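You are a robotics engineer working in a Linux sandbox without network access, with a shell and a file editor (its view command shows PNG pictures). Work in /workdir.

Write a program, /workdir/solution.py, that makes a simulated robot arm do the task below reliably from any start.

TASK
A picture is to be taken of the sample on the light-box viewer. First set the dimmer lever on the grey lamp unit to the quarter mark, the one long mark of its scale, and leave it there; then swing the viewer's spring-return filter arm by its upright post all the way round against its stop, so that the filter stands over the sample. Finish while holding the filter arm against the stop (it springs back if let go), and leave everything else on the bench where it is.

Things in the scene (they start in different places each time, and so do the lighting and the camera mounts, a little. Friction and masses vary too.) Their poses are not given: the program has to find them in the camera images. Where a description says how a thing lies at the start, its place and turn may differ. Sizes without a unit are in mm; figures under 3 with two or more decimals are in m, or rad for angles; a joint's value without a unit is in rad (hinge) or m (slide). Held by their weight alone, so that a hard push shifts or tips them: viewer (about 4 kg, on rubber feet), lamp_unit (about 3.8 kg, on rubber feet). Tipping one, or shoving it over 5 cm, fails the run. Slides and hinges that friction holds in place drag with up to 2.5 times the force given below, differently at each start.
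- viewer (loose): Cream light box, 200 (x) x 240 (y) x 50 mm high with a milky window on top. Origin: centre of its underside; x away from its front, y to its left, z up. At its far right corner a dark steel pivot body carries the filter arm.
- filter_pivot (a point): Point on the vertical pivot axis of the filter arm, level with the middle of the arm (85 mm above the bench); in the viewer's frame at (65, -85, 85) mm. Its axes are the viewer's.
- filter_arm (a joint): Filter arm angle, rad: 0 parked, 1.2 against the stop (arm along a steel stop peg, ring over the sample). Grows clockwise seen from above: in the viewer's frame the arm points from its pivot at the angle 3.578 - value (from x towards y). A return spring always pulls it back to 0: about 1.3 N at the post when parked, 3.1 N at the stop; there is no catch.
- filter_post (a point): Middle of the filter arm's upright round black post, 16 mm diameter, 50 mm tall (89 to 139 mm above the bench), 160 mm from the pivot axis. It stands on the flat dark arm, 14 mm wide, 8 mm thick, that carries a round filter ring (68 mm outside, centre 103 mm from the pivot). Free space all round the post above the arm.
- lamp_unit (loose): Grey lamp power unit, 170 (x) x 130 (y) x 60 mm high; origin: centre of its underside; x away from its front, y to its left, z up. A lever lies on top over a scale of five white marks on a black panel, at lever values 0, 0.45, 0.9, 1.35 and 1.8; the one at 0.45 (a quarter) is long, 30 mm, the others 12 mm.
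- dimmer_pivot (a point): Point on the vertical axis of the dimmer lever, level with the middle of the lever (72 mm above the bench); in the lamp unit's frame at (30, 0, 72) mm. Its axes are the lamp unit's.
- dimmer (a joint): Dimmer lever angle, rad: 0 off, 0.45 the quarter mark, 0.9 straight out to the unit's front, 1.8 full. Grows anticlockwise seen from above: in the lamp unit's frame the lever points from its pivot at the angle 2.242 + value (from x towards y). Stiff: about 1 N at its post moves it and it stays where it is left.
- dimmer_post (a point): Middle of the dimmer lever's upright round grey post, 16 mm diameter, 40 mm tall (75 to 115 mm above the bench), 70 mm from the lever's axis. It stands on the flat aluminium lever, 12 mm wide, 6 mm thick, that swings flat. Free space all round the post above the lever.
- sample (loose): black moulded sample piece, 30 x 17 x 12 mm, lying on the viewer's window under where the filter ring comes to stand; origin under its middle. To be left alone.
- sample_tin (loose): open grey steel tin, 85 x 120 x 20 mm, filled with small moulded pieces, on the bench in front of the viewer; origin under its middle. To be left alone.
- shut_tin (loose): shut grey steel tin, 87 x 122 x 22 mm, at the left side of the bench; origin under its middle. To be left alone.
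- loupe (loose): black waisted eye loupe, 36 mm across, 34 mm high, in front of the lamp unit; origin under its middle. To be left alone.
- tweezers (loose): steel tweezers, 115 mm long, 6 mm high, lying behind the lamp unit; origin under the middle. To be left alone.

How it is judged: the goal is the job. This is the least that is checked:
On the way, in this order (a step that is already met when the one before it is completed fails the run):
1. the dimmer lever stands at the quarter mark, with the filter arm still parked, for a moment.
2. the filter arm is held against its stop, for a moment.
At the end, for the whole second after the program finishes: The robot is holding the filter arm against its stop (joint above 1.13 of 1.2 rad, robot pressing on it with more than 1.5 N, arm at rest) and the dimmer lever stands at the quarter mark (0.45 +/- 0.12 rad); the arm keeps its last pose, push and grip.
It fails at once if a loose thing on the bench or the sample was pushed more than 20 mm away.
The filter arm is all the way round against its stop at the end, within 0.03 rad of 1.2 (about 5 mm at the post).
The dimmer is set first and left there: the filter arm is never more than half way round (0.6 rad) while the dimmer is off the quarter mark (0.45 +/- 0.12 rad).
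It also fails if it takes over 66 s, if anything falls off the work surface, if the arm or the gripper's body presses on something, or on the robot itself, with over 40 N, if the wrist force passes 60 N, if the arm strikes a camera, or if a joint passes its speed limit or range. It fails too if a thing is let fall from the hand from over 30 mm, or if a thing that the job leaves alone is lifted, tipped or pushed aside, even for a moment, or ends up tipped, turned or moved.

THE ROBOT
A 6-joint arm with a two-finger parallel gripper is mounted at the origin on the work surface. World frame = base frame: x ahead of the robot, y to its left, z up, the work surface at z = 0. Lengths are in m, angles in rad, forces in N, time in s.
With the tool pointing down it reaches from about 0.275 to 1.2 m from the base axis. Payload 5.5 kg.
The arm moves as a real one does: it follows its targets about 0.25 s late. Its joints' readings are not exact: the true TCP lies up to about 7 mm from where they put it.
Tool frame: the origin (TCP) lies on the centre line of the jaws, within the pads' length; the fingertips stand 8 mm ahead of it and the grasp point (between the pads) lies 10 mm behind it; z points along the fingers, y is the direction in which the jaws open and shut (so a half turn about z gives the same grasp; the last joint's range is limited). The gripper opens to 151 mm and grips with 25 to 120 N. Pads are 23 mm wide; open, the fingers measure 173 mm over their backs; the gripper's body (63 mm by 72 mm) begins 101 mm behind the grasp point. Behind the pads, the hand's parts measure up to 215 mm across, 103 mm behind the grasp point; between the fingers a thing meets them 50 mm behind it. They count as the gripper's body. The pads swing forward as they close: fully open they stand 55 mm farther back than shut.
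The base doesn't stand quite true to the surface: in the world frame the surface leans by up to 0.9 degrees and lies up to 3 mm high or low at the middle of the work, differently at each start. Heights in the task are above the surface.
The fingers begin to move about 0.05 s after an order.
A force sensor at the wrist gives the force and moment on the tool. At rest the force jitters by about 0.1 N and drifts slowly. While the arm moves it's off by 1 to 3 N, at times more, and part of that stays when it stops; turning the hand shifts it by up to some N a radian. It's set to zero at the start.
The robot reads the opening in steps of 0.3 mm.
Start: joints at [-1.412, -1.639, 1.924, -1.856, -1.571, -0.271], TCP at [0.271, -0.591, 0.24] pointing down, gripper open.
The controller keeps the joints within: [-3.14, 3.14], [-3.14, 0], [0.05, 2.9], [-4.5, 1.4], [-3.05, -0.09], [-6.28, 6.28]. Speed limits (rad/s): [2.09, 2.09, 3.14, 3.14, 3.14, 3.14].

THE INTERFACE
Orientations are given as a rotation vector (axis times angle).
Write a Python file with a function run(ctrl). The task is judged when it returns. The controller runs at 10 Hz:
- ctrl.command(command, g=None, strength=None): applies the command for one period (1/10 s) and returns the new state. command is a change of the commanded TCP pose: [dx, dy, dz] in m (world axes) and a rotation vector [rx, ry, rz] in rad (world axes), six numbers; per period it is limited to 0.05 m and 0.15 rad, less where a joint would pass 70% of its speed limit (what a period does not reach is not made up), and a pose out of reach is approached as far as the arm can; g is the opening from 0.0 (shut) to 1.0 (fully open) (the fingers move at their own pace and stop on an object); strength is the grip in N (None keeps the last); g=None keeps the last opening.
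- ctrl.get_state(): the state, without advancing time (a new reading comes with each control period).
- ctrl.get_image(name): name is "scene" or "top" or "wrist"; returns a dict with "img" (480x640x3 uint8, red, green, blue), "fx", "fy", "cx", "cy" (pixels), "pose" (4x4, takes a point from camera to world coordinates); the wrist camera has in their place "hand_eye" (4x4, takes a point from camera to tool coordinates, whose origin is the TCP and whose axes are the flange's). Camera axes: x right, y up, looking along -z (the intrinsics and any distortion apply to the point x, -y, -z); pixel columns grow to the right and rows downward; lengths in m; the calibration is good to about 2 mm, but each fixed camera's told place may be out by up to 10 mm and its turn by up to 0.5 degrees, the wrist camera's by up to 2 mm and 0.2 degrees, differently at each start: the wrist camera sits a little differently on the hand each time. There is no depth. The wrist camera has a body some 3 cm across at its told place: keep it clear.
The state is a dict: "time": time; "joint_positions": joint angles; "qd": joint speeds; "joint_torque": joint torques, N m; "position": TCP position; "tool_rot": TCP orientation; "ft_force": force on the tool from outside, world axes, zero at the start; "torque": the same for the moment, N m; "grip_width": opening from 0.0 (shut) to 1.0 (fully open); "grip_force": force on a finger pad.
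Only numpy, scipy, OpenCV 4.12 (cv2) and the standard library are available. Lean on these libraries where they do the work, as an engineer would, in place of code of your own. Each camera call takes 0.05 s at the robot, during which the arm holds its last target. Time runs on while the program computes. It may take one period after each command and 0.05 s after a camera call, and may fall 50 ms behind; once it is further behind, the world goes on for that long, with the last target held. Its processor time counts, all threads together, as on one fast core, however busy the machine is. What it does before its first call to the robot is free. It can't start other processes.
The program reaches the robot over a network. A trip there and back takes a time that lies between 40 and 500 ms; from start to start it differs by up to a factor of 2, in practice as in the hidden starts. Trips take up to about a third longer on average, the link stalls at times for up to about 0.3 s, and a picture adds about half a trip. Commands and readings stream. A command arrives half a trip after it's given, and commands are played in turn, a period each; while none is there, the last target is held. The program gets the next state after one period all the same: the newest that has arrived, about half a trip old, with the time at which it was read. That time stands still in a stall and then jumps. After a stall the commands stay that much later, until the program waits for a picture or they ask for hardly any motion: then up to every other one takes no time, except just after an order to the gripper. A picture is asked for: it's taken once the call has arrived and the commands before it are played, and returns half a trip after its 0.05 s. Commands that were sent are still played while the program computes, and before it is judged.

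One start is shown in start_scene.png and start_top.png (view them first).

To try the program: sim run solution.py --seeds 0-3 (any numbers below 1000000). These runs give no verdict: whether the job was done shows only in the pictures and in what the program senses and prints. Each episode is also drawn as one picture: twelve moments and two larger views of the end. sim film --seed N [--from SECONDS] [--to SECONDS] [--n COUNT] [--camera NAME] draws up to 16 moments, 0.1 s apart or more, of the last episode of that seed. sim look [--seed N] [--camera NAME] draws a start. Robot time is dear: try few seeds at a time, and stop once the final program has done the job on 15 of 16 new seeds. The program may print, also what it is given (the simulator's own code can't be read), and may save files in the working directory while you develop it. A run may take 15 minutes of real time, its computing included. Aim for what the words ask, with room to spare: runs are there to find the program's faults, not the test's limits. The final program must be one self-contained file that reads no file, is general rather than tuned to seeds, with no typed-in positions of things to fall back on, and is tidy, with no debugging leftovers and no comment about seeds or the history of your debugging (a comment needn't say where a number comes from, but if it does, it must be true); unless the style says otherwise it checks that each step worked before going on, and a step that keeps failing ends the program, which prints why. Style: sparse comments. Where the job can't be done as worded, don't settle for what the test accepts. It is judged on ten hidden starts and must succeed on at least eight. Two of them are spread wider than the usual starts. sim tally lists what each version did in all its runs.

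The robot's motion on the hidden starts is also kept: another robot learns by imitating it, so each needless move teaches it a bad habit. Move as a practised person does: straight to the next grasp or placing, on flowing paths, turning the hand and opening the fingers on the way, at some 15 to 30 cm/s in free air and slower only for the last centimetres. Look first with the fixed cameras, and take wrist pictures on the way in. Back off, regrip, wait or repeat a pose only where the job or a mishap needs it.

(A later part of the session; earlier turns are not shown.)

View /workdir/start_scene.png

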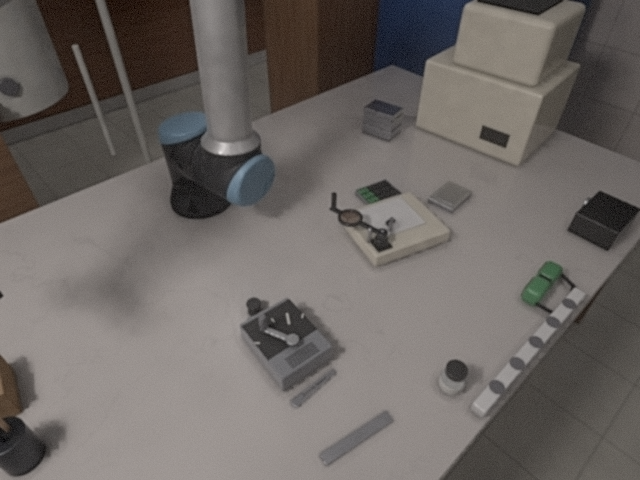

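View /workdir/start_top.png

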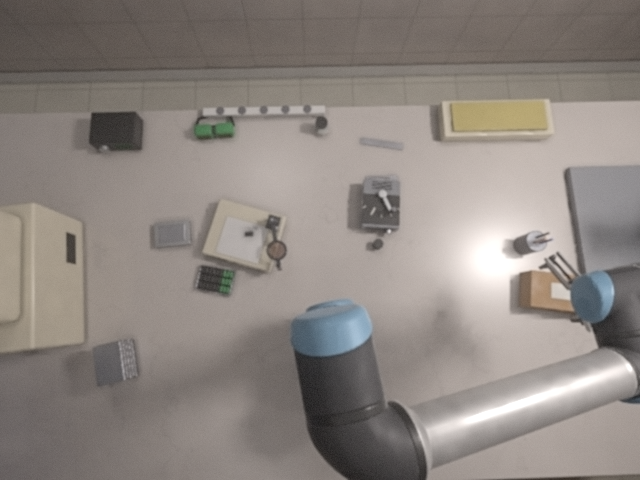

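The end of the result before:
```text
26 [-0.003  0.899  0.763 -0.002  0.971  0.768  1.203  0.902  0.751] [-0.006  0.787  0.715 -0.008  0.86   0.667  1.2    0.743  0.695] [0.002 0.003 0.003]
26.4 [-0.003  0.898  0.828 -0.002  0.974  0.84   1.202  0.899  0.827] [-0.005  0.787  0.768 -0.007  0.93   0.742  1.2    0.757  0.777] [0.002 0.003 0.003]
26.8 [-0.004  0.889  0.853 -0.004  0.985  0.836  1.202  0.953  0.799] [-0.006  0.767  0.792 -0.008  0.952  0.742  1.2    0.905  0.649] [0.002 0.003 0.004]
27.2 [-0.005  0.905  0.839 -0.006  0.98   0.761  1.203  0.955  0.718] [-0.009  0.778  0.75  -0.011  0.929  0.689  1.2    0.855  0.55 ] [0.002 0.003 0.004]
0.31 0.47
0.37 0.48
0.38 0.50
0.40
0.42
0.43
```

```bash
cd /workdir; cat solution.py > fault.py; cat >> fault.py <<'E'

_run,_measure,_survey=run,measure,survey
calls={'n':0,'v':0}
def measure(unit,view,guess):
    p=_measure(unit,view,guess)
    if unit is LAMP:
        calls['n']+=1
        if calls['n']==3: p[4]-=0.085     # wrong mid-swing reading: lever ends off the mark
    else:
        calls['v']+=1
        if calls['v'] in (3,4,5): return None   # blind in mid-swing
    print('  ',unit.name,None if p is None else p.round(3))
    return p
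def run(ctrl):
    _run(ctrl)
E
cat solution.py > ba.py; cat >> ba.py <<'E'

_run=run
def run(ctrl):
    a=[ctrl.get_image(n)['img'] for n in ('top','scene')]
    _run(ctrl)
    for _ in range(10):
        s=ctrl.command([0]*6); print(round(2*s['grip_force'],2),s['position'].round(5))
    b=[ctrl.get_image(n)['img'] for n in ('top','scene')]
    g=lambda i:cv2.cvtColor(i,cv2.COLOR_RGB2GRAY)
    o=[np.dstack([g(x),g(x),g(y)]) for x,y in zip(a,b)]
    cv2.imwrite('b.png',np.hstack([cv2.resize(o[0][120:340,130:470],None,fx=3,fy=3),cv2.resize(o[1][160:460,130:490],(792,660))]))
E
sim run fault.py --seeds 3; sim run ba.py --seeds 25
```

View /workdir/b.png

```text
seed 3: ran (21.14 s, 0.1 s of it while the program computed)
  peaks (forces smoothed over 0.04 s; joint_speed as a share of its limit): {'wrist_N': 10.74, 'joint_speed': 0.46}
  printed:
       lamp unit [ 0.593 -0.281  0.002 -0.178  1.088]
       lamp unit [ 0.593 -0.283  0.003 -0.181  1.086]
       lamp unit [ 0.594 -0.283  0.004 -0.183  0.7  ]
    set_dimmer: the lever does not follow the hand
       lamp unit [ 0.593 -0.283  0.002 -0.178  0.65 ]
       lamp unit [ 0.594 -0.283  0.003 -0.184  0.651]
       lamp unit [ 0.594 -0.283  0.004 -0.181  0.434]
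    dimmer set to 0.434 rad
       viewer [ 0.55   0.266  0.002  0.186 -0.002]
       viewer [ 0.551  0.265  0.002  0.184 -0.007]
    hold_filter: the wrist camera does not make out the viewer and its lever
       viewer [ 0.551  0.264  0.003  0.186 -0.004]
       viewer [ 0.551  0.265  0.001  0.184 -0.006]
       viewer [0.552 0.266 0.004 0.183 0.955]
       viewer [0.553 0.267 0.004 0.192 1.198]
    filter arm held at 1.198 rad with 8.6 N
seed 3 drawn, picture: /workdir/pics/film_39_3.png
1 run
seed 25: ran (16.86 s, 0.08 s of it while the program computed)
  peaks (forces smoothed over 0.04 s; joint_speed as a share of its limit): {'wrist_N': 6.75, 'joint_speed': 0.42}
  printed:
    dimmer set to 0.468 rad
    filter arm held at 1.206 rad with 6.6 N
    6.65 [ 0.48808 -0.26515  0.13469]
    6.67 [ 0.48807 -0.26514  0.13468]
    6.68 [ 0.48808 -0.26514  0.13469]
    6.69 [ 0.48807 -0.26513  0.13467]
    6.69 [ 0.48807 -0.26514  0.13467]
    6.7 [ 0.48806 -0.26515  0.13468]
    6.7 [ 0.48807 -0.26513  0.13467]
    6.7 [ 0.48806 -0.26514  0.13465]
    6.71 [ 0.48806 -0.26515  0.13469]
    6.71 [ 0.48808 -0.26513  0.13467]
seed 25 drawn, picture: /workdir/pics/film_40_25.png
1 run
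```

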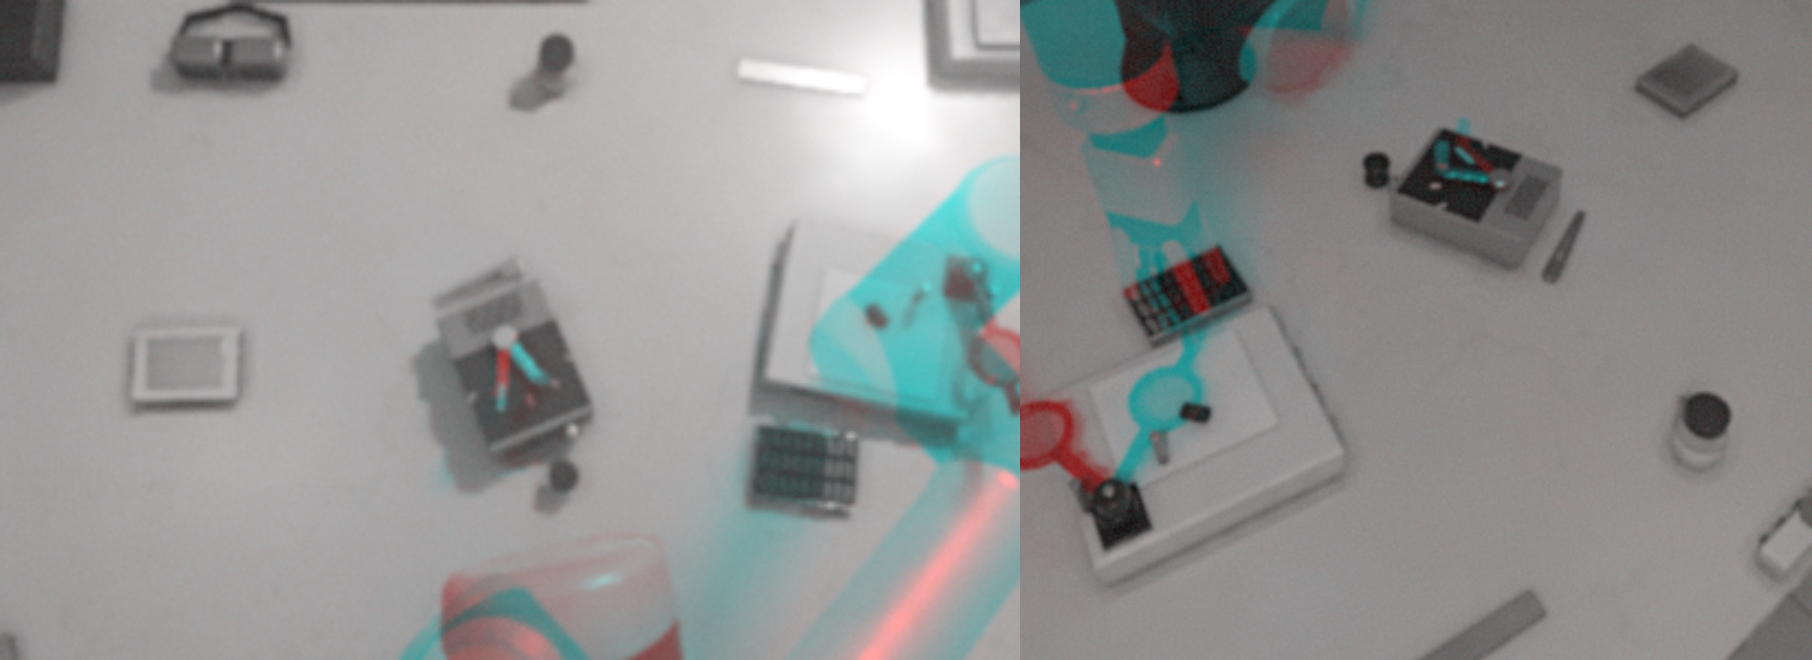

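```bash
cd /workdir; sed -n '1,36p;195,420p' solution.py; awk 'length>120' solution.py
```

```bash
cd /workdir; sim run solution.py --seeds 1000-1007
```

```text
"""Set the dimmer lever to its quarter mark, then hold the filter arm against its stop.

Each post is taken loosely between the pads and the hand turns with the lever, so the
post can slide along the pads and the units get no sideways load.

A hand pose is (x, y, z, yaw), pointing down. A unit's pose is (x, y, z, yaw, value):
its pivot axis, the height of the bench under it, its turn and its lever's value.
"""
from dataclasses import dataclass

import cv2
import numpy as np
from scipy import fft
from scipy.interpolate import CubicSpline
from scipy.optimize import least_squares
from scipy.spatial.transform import Rotation

cv2.setNumThreads(1)

PERIOD = 0.1
STROKE = 0.151
WIDE, FORK, POST = 0.048, 0.021, 0.016
PLAY = (FORK - POST) / 2
FREE_SPEED, NEAR_SPEED, CREEP_SPEED, ACCEL = 0.28, 0.13, 0.0025, 0.6
TURN_ARM = 0.2  # a radian of turn takes as long as this much travel
TRAVEL_Z = 0.225
FORCE_LIMIT = 25.0
STOP_STIFFNESS, STOP_PUSH = 4000.0, 3.5  # N/m; N on top of the spring's pull
QUARTER, STOP = 0.45, 1.2
TRIES = 3
GREY, YELLOW = 0, 1
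GRIPPER_OUTLINE = np.array([(205, 245), (400, 245), (475, 280), (475, 480), (70, 480), (110, 280)])


class Failure(Exception):
    pass
        contrast += sample(view.channels[GREY], uv).reshape(-1, *bar.shape).mean(2) @ [-1, 1, 1, -1]
    return values[contrast.argmax()]


def refine(unit, view, pose):
    """Fit the detailed edges to a close view. Returns the pose and the shares of fixed and moving edges found."""
    e = unit.detail
    for reach in (7, 3.5, 2):
        points, normals = unit.place(e, pose)
        uv = view.project(points)
        along = view.project(points + 1e-4 * np.column_stack([-normals.imag, normals.real, 0 * e["z"]])) - uv
        across = 1j * along / abs(along)
        steps = np.arange(-reach - 1, reach + 1.1, 0.5)
        probes = uv[:, None] + across[:, None] * steps
        profile = np.where(e["channel"][:, None] == GREY, sample(view.linear, probes),
                           150 * sample(view.channels[YELLOW], probes))
        slope = profile[:, 2:] - profile[:, :-2]
        peak = (slope * np.exp(-0.5 * (steps[1:-1] / reach) ** 2))[:, 1:-1].argmax(1) + 1
        a, b, c = (slope[np.arange(len(e)), peak + k] for k in (-1, 0, 1))
        shift = steps[peak + 1] + np.clip(0.25 * (a - c) / np.minimum(a - 2 * b + c, -1e-6), -0.5, 0.5)
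        seen = sample(view.clear, uv)[0] > 0
        use = seen & (b > 4)
        if use.sum() < 40:
            return pose, 0.0, 0.0
        used, found, normal = e[use], (uv + shift * across)[use], across[use].conj()

        def misfit(p):
            return ((view.project(unit.place(used, p)[0]) - found) * normal).real

        pose = least_squares(misfit, pose, loss="cauchy", f_scale=reach / 5, x_scale=[1, 1, 3, 10, 10],
                             ftol=1e-4, max_nfev=12).x
    good = np.zeros(len(e), bool)
    good[use] = abs(misfit(pose)) < 1
    return pose, *(good[part].sum() / max(30, (seen & part).sum()) for part in (~e["moves"], e["moves"]))


def survey(ctrl):
    """Rough poses of the lamp unit and the viewer from the fixed cameras."""
    for _ in range(TRIES):
        views = [View(shot, shot["pose"]) for shot in map(ctrl.get_image, ("top", "scene"))]
        middle, reach, turns = np.array([0.62, 0, 0, 0, 0]), (0.3, 0.6), np.arange(-1.4, 1.41, 0.1)
        lamp_score, lamp = search(LAMP, views, middle, reach, 0.005, turns)
        viewer_score, viewer = search(VIEWER, views, middle, reach, 0.005, turns)
        if min(lamp_score, viewer_score) > 0.15:
            lamp[0][4] = dimmer_value(views, lamp)
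            return lamp[0], viewer[0]
    raise Failure("the fixed cameras do not show both the lamp unit and the viewer")


def measure(unit, view, guess):
    """The unit's pose from a wrist view, or None if the model does not fit."""
    _, (pose,) = search(unit, [view], guess, (0.045, 0.045), 0.0025, np.arange(-0.12, 0.121, 0.04))
    if unit is LAMP:
        pose[4] = dimmer_value([view], [pose])
    pose, fixed, moving = refine(unit, view, pose)
    return pose if min(fixed, moving) > 0.4 else None


def rounded(*corners, radius=0.08):
    """A dense path between two hand poses, its corners rounded off and its turn spread along the way."""
    u = np.linspace(0, 1, 30)[:, None]
    path = [corners[0]]
    for a, b, c in zip(corners, corners[1:], corners[2:]):
        before, after = (b + (p - b) * min(0.5, radius / max(np.linalg.norm((p - b)[:3]), 1e-6)) for p in (a, c))
        path.extend((1 - u) ** 2 * before + 2 * u * (1 - u) * b + u ** 2 * after)
    path = np.array([*path, corners[-1]])
    along = np.append(0, np.cumsum(np.linalg.norm(np.diff(path[:, :3], axis=0), axis=1) + 1e-9))
    path[:, 3] = np.interp(along / along[-1], (0.05, 0.9), (corners[0][3], corners[-1][3]))
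    return path


def at_height(hand, z):
    return np.array([hand[0], hand[1], z, hand[3]])


class Arm:
    def __init__(self, ctrl):
        self.ctrl = ctrl
        self.times, self.poses = [], []
        self.record(ctrl.get_state())
        self.target = self.poses[-1]
        self.speed = 0.0

    @property
    def push(self):
        """Force on the one loaded pad; the reading is the mean of the two."""
        return 2 * self.state["grip_force"]

    def record(self, state):
        self.state = state
        if not self.times or state["time"] > self.times[-1]:
            axes = Rotation.from_rotvec(state["tool_rot"]).as_matrix()
            self.times.append(state["time"])
            self.poses.append(np.append(state["position"], np.arctan2(axes[1, 0], axes[0, 0])))

    def pose_at(self, time):
        if time <= self.times[0]:
            return self.poses[0]
        return CubicSpline(self.times[-12:], self.poses[-12:])(min(time, self.times[-1]))

    def send(self, target, opening=None):
        dx, dy, dz, turn = target - self.target
        self.target = target
        self.record(self.ctrl.command([dx, dy, dz, 0, 0, turn], None if opening is None else opening / STROKE, 25))

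    def step(self, target, opening=None):
        self.send(target, opening)
        if np.linalg.norm(self.state["ft_force"]) > FORCE_LIMIT:
            clear = self.pose_at(self.times[-1] - 0.3)
            for share in (0.3, 0.5, 0.7, 1, 1, 1, 1, 1, 1, 1):
                self.send(self.target + np.clip(share * (clear - self.target), -0.025, 0.025))
            raise Failure("the hand ran into something")

    def follow(self, path, speed, end_speed=0.0, opening=None):
        """Run along a path that starts at the present target."""
        lengths = np.linalg.norm(np.diff(path, axis=0) * [1, 1, 1, TURN_ARM], axis=1)
        along = np.append(0, np.cumsum(lengths + 1e-9))
        s = np.linspace(0, along[-1], 400)
        v = np.sqrt(np.minimum(self.speed ** 2 + 2 * ACCEL * s, end_speed ** 2 + 2 * ACCEL * (s[-1] - s)))
        v = np.minimum(v, speed)
        t = np.append(0, np.cumsum(2 * np.diff(s) / (v[1:] + v[:-1])))
        for tick in np.linspace(0, t[-1], int(np.ceil(t[-1] / PERIOD)) + 1)[1:]:
            self.step(np.array([np.interp(np.interp(tick, t, s), along, axis) for axis in path.T]), opening)
            opening = None
        self.speed = end_speed

    def hold_until(self, target, done, complaint, opening=None):
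        for _ in range(25):
            self.step(target, opening)
            opening = None
            if done():
                return
        raise Failure(complaint)

    def settle(self, target, within):
        self.hold_until(target, lambda: np.linalg.norm((self.poses[-1] - target)[:2]) < within,
                        "the hand does not reach its target")

    def look(self, unit, guess, carried=False):
        """The unit's pose from a wrist picture, and the hand's pose when it was taken."""
        for _ in range(TRIES):
            asked = self.times[-1]
            shot = self.ctrl.get_image("wrist")
            self.record(self.ctrl.get_state())
            took = self.times[-1] - asked
            if took > 0.2 and np.linalg.norm((self.poses[-1] - self.pose_at(asked))[:2]) > 0.008:
                continue  # too slow a link to tell where the moving hand was
            # The call lasts one and a half trips plus 0.05 s; the picture is taken about one trip in.
            hand = self.pose_at(asked + (took - 0.04) / 1.5)
            tool = np.eye(4)
            tool[:3, :3] = Rotation.from_euler("xz", [np.pi, hand[3]]).as_matrix()
            tool[:3, 3] = hand[:3]
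            if carried:
                guess = np.append(guess[:4], unit.value_at(guess, hand) - PLAY / unit.radius)
            pose = measure(unit, View(shot, tool @ shot["hand_eye"], hidden=GRIPPER_OUTLINE), guess)
            if pose is not None:
                return pose, hand
        raise Failure(f"the wrist camera does not make out the {unit.name} and its lever")


def take_post(arm, unit, guess, goal):
    """Go to the lever's post, looking on the way down, and close the pads loosely round it."""
    def grasp(pose):
        # Set a little towards the goal, so that the leading pad cannot squeeze the lever against its rest.
        return unit.hand(pose, pose[4] + np.sign(goal - pose[4]) * 0.0015 / unit.radius)

    start, end = arm.target, grasp(guess)
    route = start, at_height(start, max(start[2], TRAVEL_Z)), at_height(end, TRAVEL_Z), at_height(end, end[2] + 0.055)
    arm.follow(rounded(*route), FREE_SPEED, NEAR_SPEED, WIDE)
    pose, _ = arm.look(unit, guess)
    end = grasp(pose)
    arm.follow(rounded(arm.target, at_height(end, end[2] + 0.03), end), NEAR_SPEED)
    pose, _ = arm.look(unit, pose)
    end = grasp(pose)
    miss = np.linalg.norm((end - arm.target)[:2])
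    if miss > 0.015:
        raise Failure("the post is not between the fingers")
    if miss > 0.004:
        arm.settle(end, 0.004)
    arm.hold_until(end, lambda: arm.state["grip_width"] * STROKE < WIDE - 0.008, "the fingers do not close", FORK)
    return pose


def swing(arm, unit, pose, value, speed, end_speed=0.0):
    """Carry the hand round the pivot until it stands at the given lever value."""
    path = np.array([unit.hand(pose, v) for v in np.linspace(unit.value_at(pose, arm.target), value, 60)])
    fade = np.linspace(1, 0, len(path))[:, None] ** 2
    arm.follow(path + fade * (arm.target - path[0]), speed, end_speed)


def swing_near(arm, unit, pose, goal):
    """Swing most of the way and look. Returns the unit's pose and the hand's value that puts the lever at the goal."""
    way = np.sign(goal - pose[4])
    lead = way * PLAY / unit.radius
    if abs(goal - pose[4]) * unit.radius > 0.016:
        swing(arm, unit, pose, goal - way * 0.007 / unit.radius, FREE_SPEED, NEAR_SPEED)
        seen, hand = arm.look(unit, pose, carried=True)
        lead = unit.value_at(seen, hand) - seen[4]
        if abs(lead * unit.radius - way * PLAY) > 0.007:
            raise Failure("the lever does not follow the hand")
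        # The hand was turning about the pivot, so this picture fixes the pivot but not the unit's turn.
        pose = np.array([*seen[:2], *pose[2:4], seen[4]])
    return pose, goal + lead


def set_dimmer(arm, guess):
    pose = take_post(arm, LAMP, guess, QUARTER)
    pose, end = swing_near(arm, LAMP, pose, QUARTER)
    swing(arm, LAMP, pose, end, NEAR_SPEED)
    arm.settle(arm.target, 0.0012)
    value = arm.look(LAMP, pose)[0][4]
    if abs(value - QUARTER) > 0.05:
        raise Failure(f"the dimmer stands at {value:.3f} rad")
    print(f"dimmer set to {value:.3f} rad")


def press_stop(arm, pose, expected):
    """Feel for the stop over the last millimetres and lean on it."""
    spring = arm.push
    value = expected - 0.0015 / VIEWER.radius
    swing(arm, VIEWER, pose, value, NEAR_SPEED)
    while arm.push < spring + 0.8:
        value += CREEP_SPEED * PERIOD / VIEWER.radius
        if (value - expected) * VIEWER.radius > 0.008:
            raise Failure("the filter arm meets no stop")
        arm.step(VIEWER.hand(pose, value))
```

```text
seed 1000: ran (13.48 s, 0.11 s of it while the program computed)
  peaks (forces smoothed over 0.04 s; joint_speed as a share of its limit): {'wrist_N': 11.01, 'joint_speed': 0.43}
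  printed:
    dimmer set to 0.459 rad
    filter arm held at 1.202 rad with 9.3 N
seed 1001: ran (16.76 s, 0.1 s of it while the program computed)
  peaks (forces smoothed over 0.04 s; joint_speed as a share of its limit): {'wrist_N': 7.27, 'joint_speed': 0.4}
  printed:
    dimmer set to 0.462 rad
    filter arm held at 1.202 rad with 6.3 N
seed 1002: ran (13.16 s, 0.11 s of it while the program computed)
  peaks (forces smoothed over 0.04 s; joint_speed as a share of its limit): {'wrist_N': 9.06, 'joint_speed': 0.43}
  printed:
    dimmer set to 0.461 rad
    filter arm held at 1.204 rad with 7.2 N
seed 1003: ran (16.09 s, 0.1 s of it while the program computed)
  peaks (forces smoothed over 0.04 s; joint_speed as a share of its limit): {'wrist_N': 7.86, 'joint_speed': 0.4}
  printed:
    dimmer set to 0.466 rad
    filter arm held at 1.200 rad with 6.8 N
seed 1004: ran (16.08 s, 0.08 s of it while the program computed)
  peaks (forces smoothed over 0.04 s; joint_speed as a share of its limit): {'wrist_N': 7.33, 'joint_speed': 0.45}
  printed:
    dimmer set to 0.470 rad
    filter arm held at 1.198 rad with 6.5 N
seed 1005: ran (15.52 s, 0.08 s of it while the program computed)
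  peaks (forces smoothed over 0.04 s; joint_speed as a share of its limit): {'wrist_N': 8.32, 'joint_speed': 0.43}
  printed:
    dimmer set to 0.452 rad
    filter arm held at 1.201 rad with 7.5 N
seed 1006: ran (13.26 s, 0.1 s of it while the program computed)
  peaks (forces smoothed over 0.04 s; joint_speed as a share of its limit): {'wrist_N': 13.07, 'joint_speed': 0.42}
  printed:
    dimmer set to 0.462 rad
    filter arm held at 1.198 rad with 10.0 N
seed 1007: ran (12.97 s, 0.07 s of it while the program computed)
  peaks (forces smoothed over 0.04 s; joint_speed as a share of its limit): {'wrist_N': 11.8, 'joint_speed': 0.41}
  printed:
    dimmer set to 0.456 rad
    filter arm held at 1.203 rad with 9.4 N
seed 1000 drawn, picture: /workdir/pics/film_48_1000.png
seed 1001 drawn, picture: /workdir/pics/film_48_1001.png
seed 1002 drawn, picture: /workdir/pics/film_48_1002.png
seed 1003 drawn, picture: /workdir/pics/film_48_1003.png
seed 1004 drawn, picture: /workdir/pics/film_48_1004.png
seed 1005 drawn, picture: /workdir/pics/film_48_1005.png
seed 1006 drawn, picture: /workdir/pics/film_48_1006.png
seed 1007 drawn, picture: /workdir/pics/film_48_1007.png
8 run
```

```bash
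cd /workdir; sim run solution.py --seeds 1008-1015 | grep -v drawn; sim tally | tail -8
python3 - <<'E'
import cv2,glob,numpy as np
T=[]
for s in range(1000,1016):
    im=cv2.imread(sorted(glob.glob(f'/workdir/pics/film_*_{s}.png'))[-1])
    t=np.vstack([im[675:985,100:500],cv2.resize(im[450+40:675,900+50:1200-50],(400,370),interpolation=cv2.INTER_CUBIC)]);cv2.putText(t,str(s),(4,18),0,.6,(0,255,255),2);T.append(t)
cv2.imwrite('/workdir/a.png',np.vstack([np.hstack(T[i:i+4]) for i in (0,4)]))
cv2.imwrite('/workdir/b.png',np.vstack([np.hstack(T[i:i+4]) for i in (8,12)]))
E
```

View /workdir/a.png

View /workdir/b.png

```text
seed 1008: ran (13.42 s, 0.09 s of it while the program computed)
  peaks (forces smoothed over 0.04 s; joint_speed as a share of its limit): {'wrist_N': 10.91, 'joint_speed': 0.43}
  printed:
    dimmer set to 0.462 rad
    filter arm held at 1.197 rad with 8.5 N
seed 1009: ran (16.05 s, 0.12 s of it while the program computed)
  peaks (forces smoothed over 0.04 s; joint_speed as a share of its limit): {'wrist_N': 7.99, 'joint_speed': 0.43}
  printed:
    dimmer set to 0.469 rad
    filter arm held at 1.198 rad with 6.7 N
seed 1010: ran (13.54 s, 0.1 s of it while the program computed)
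  peaks (forces smoothed over 0.04 s; joint_speed as a share of its limit): {'wrist_N': 7.59, 'joint_speed': 0.43}
  printed:
    dimmer set to 0.464 rad
    filter arm held at 1.202 rad with 6.7 N
seed 1011: ran (13.57 s, 0.1 s of it while the program computed)
  peaks (forces smoothed over 0.04 s; joint_speed as a share of its limit): {'wrist_N': 8.92, 'joint_speed': 0.39}
  printed:
    dimmer set to 0.462 rad
    filter arm held at 1.199 rad with 7.0 N
seed 1012: ran (15.97 s, 0.09 s of it while the program computed)
  peaks (forces smoothed over 0.04 s; joint_speed as a share of its limit): {'wrist_N': 6.99, 'joint_speed': 0.43}
  printed:
    dimmer set to 0.466 rad
    filter arm held at 1.207 rad with 6.4 N
seed 1013: ran (15.8 s, 0.1 s of it while the program computed)
  peaks (forces smoothed over 0.04 s; joint_speed as a share of its limit): {'wrist_N': 7.29, 'joint_speed': 0.42}
  printed:
    dimmer set to 0.467 rad
    filter arm held at 1.204 rad with 6.2 N
seed 1014: ran (13.85 s, 0.11 s of it while the program computed)
  peaks (forces smoothed over 0.04 s; joint_speed as a share of its limit): {'wrist_N': 7.77, 'joint_speed': 0.43}
  printed:
    dimmer set to 0.465 rad
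    filter arm held at 1.202 rad with 6.8 N
seed 1015: ran (13.87 s, 0.13 s of it while the program computed)
  peaks (forces smoothed over 0.04 s; joint_speed as a share of its limit): {'wrist_N': 9.26, 'joint_speed': 0.44}
  printed:
    dimmer set to 0.464 rad
    filter arm held at 1.198 rad with 7.9 N
8 run
version 2, survey.py: 1 runs, on seeds 0; peak wrist force 1 N, highest fall 0 mm, largest shift of a thing to be left alone 0 mm
version 3, dev.py: 1 runs, on seeds 1; peak wrist force 16 N, highest fall 0 mm, largest shift of a thing to be left alone 1 mm
version 4, dev.py: 4 runs, on seeds 0,2,4-5; peak wrist force 11 N, highest fall 0 mm, largest shift of a thing to be left alone 0 mm
version 5, probe.py: 24 runs, on seeds 10-33; peak wrist force 0 N, highest fall 0 mm, largest shift of a thing to be left alone 0 mm
version 6, dev.py: 4 runs, on seeds 12,17,20-21; peak wrist force 9 N, highest fall 0 mm, largest shift of a thing to be left alone 0 mm
version 7, fault.py: 1 runs, on seeds 3; peak wrist force 11 N, highest fall 0 mm, largest shift of a thing to be left alone 0 mm
version 8, ba.py: 1 runs, on seeds 25; peak wrist force 7 N, highest fall 0 mm, largest shift of a thing to be left alone 0 mm
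version 9, solution.py as it stands: 16 runs, on seeds 1000-1015; peak wrist force 13 N, highest fall 0 mm, largest shift of a thing to be left alone 0 mm
```

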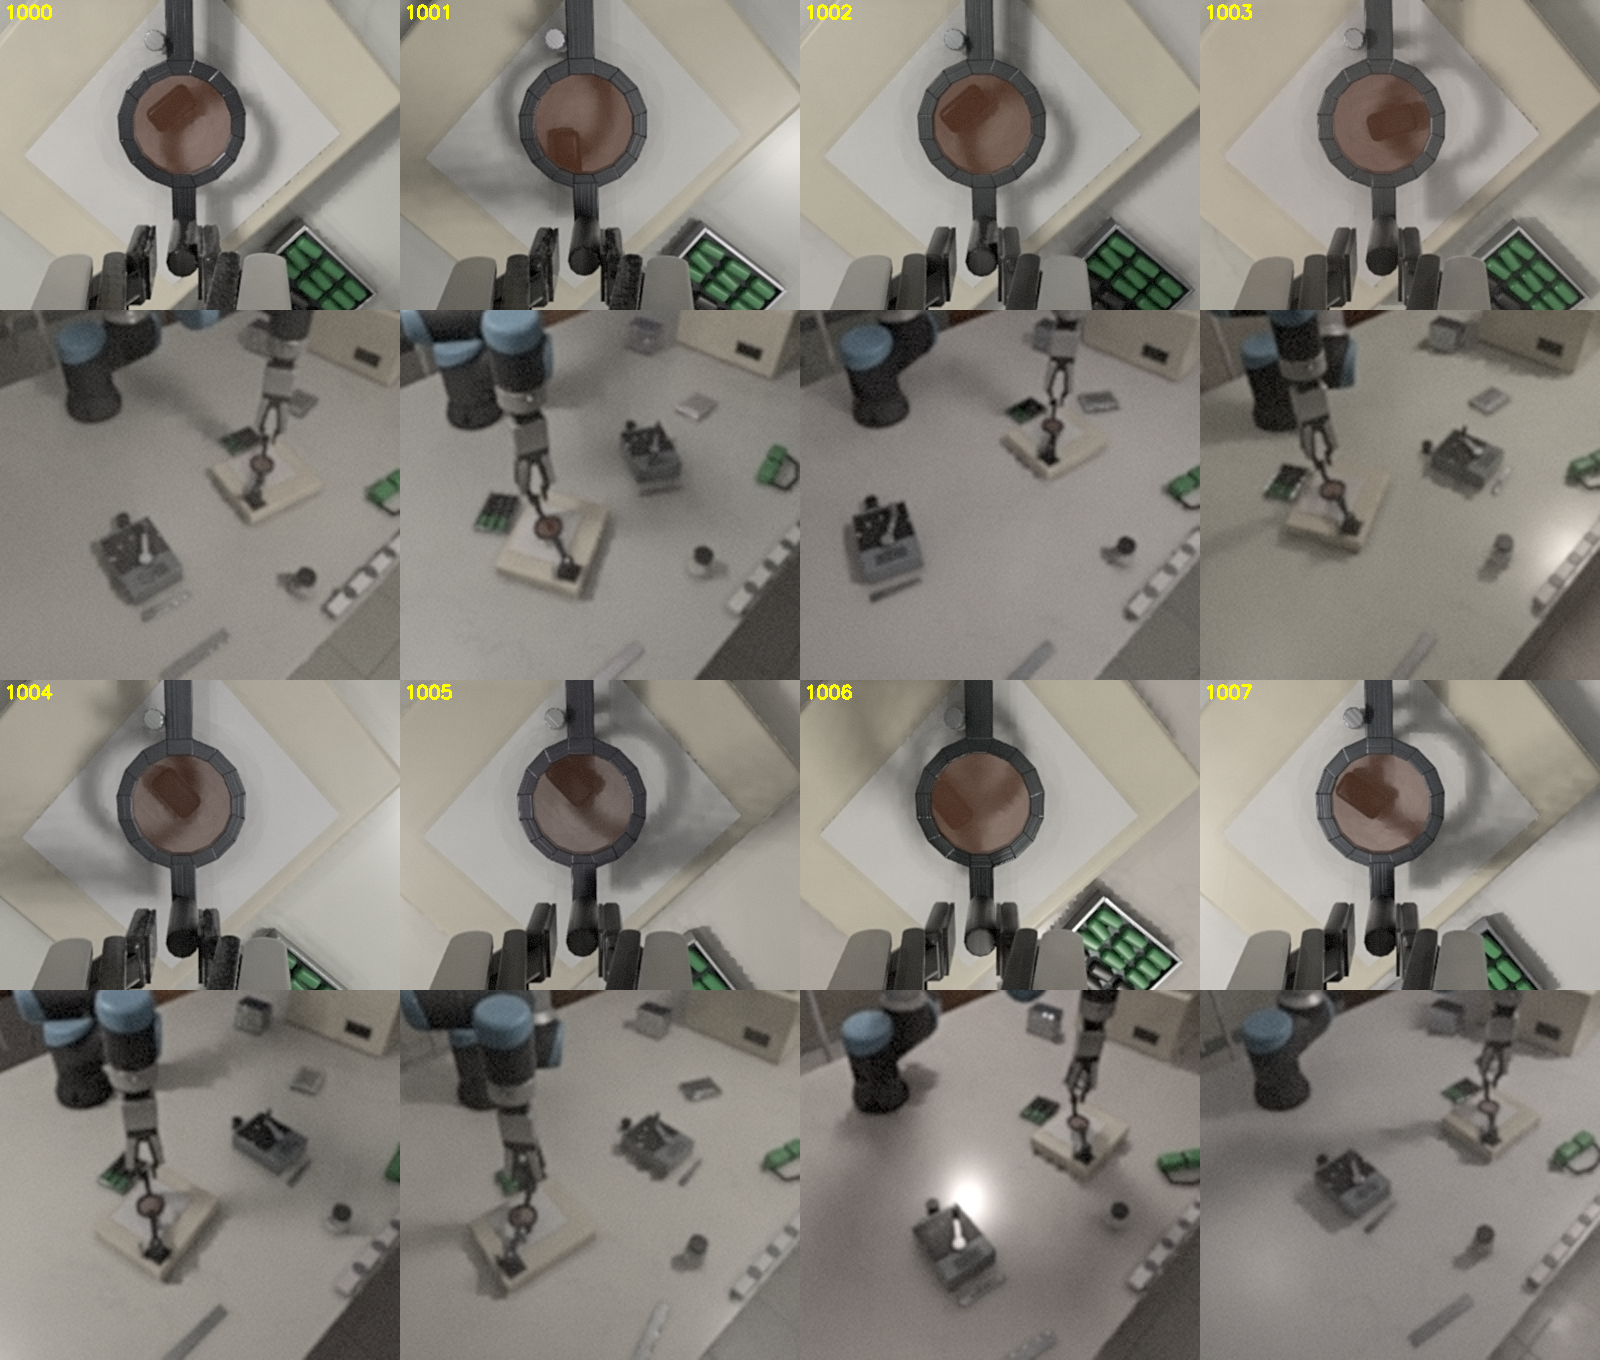

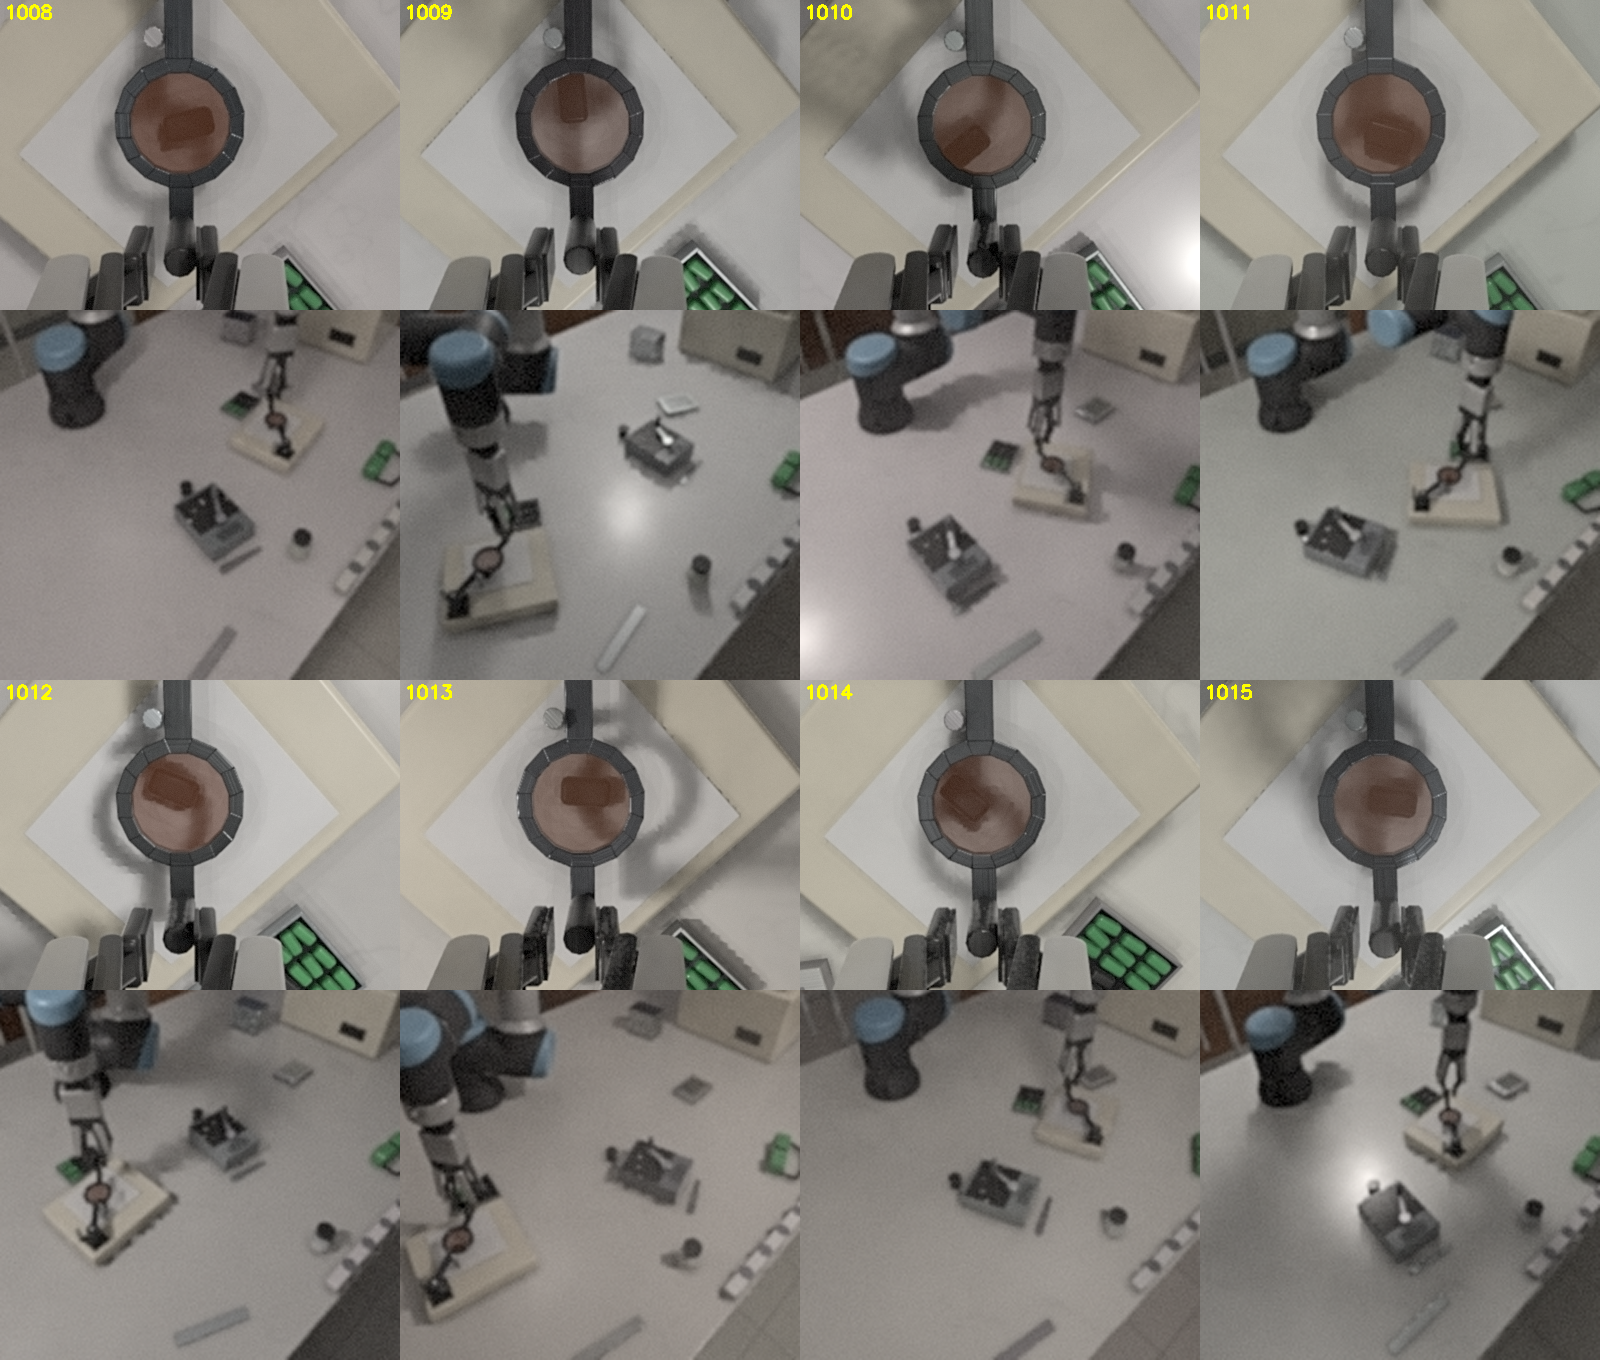

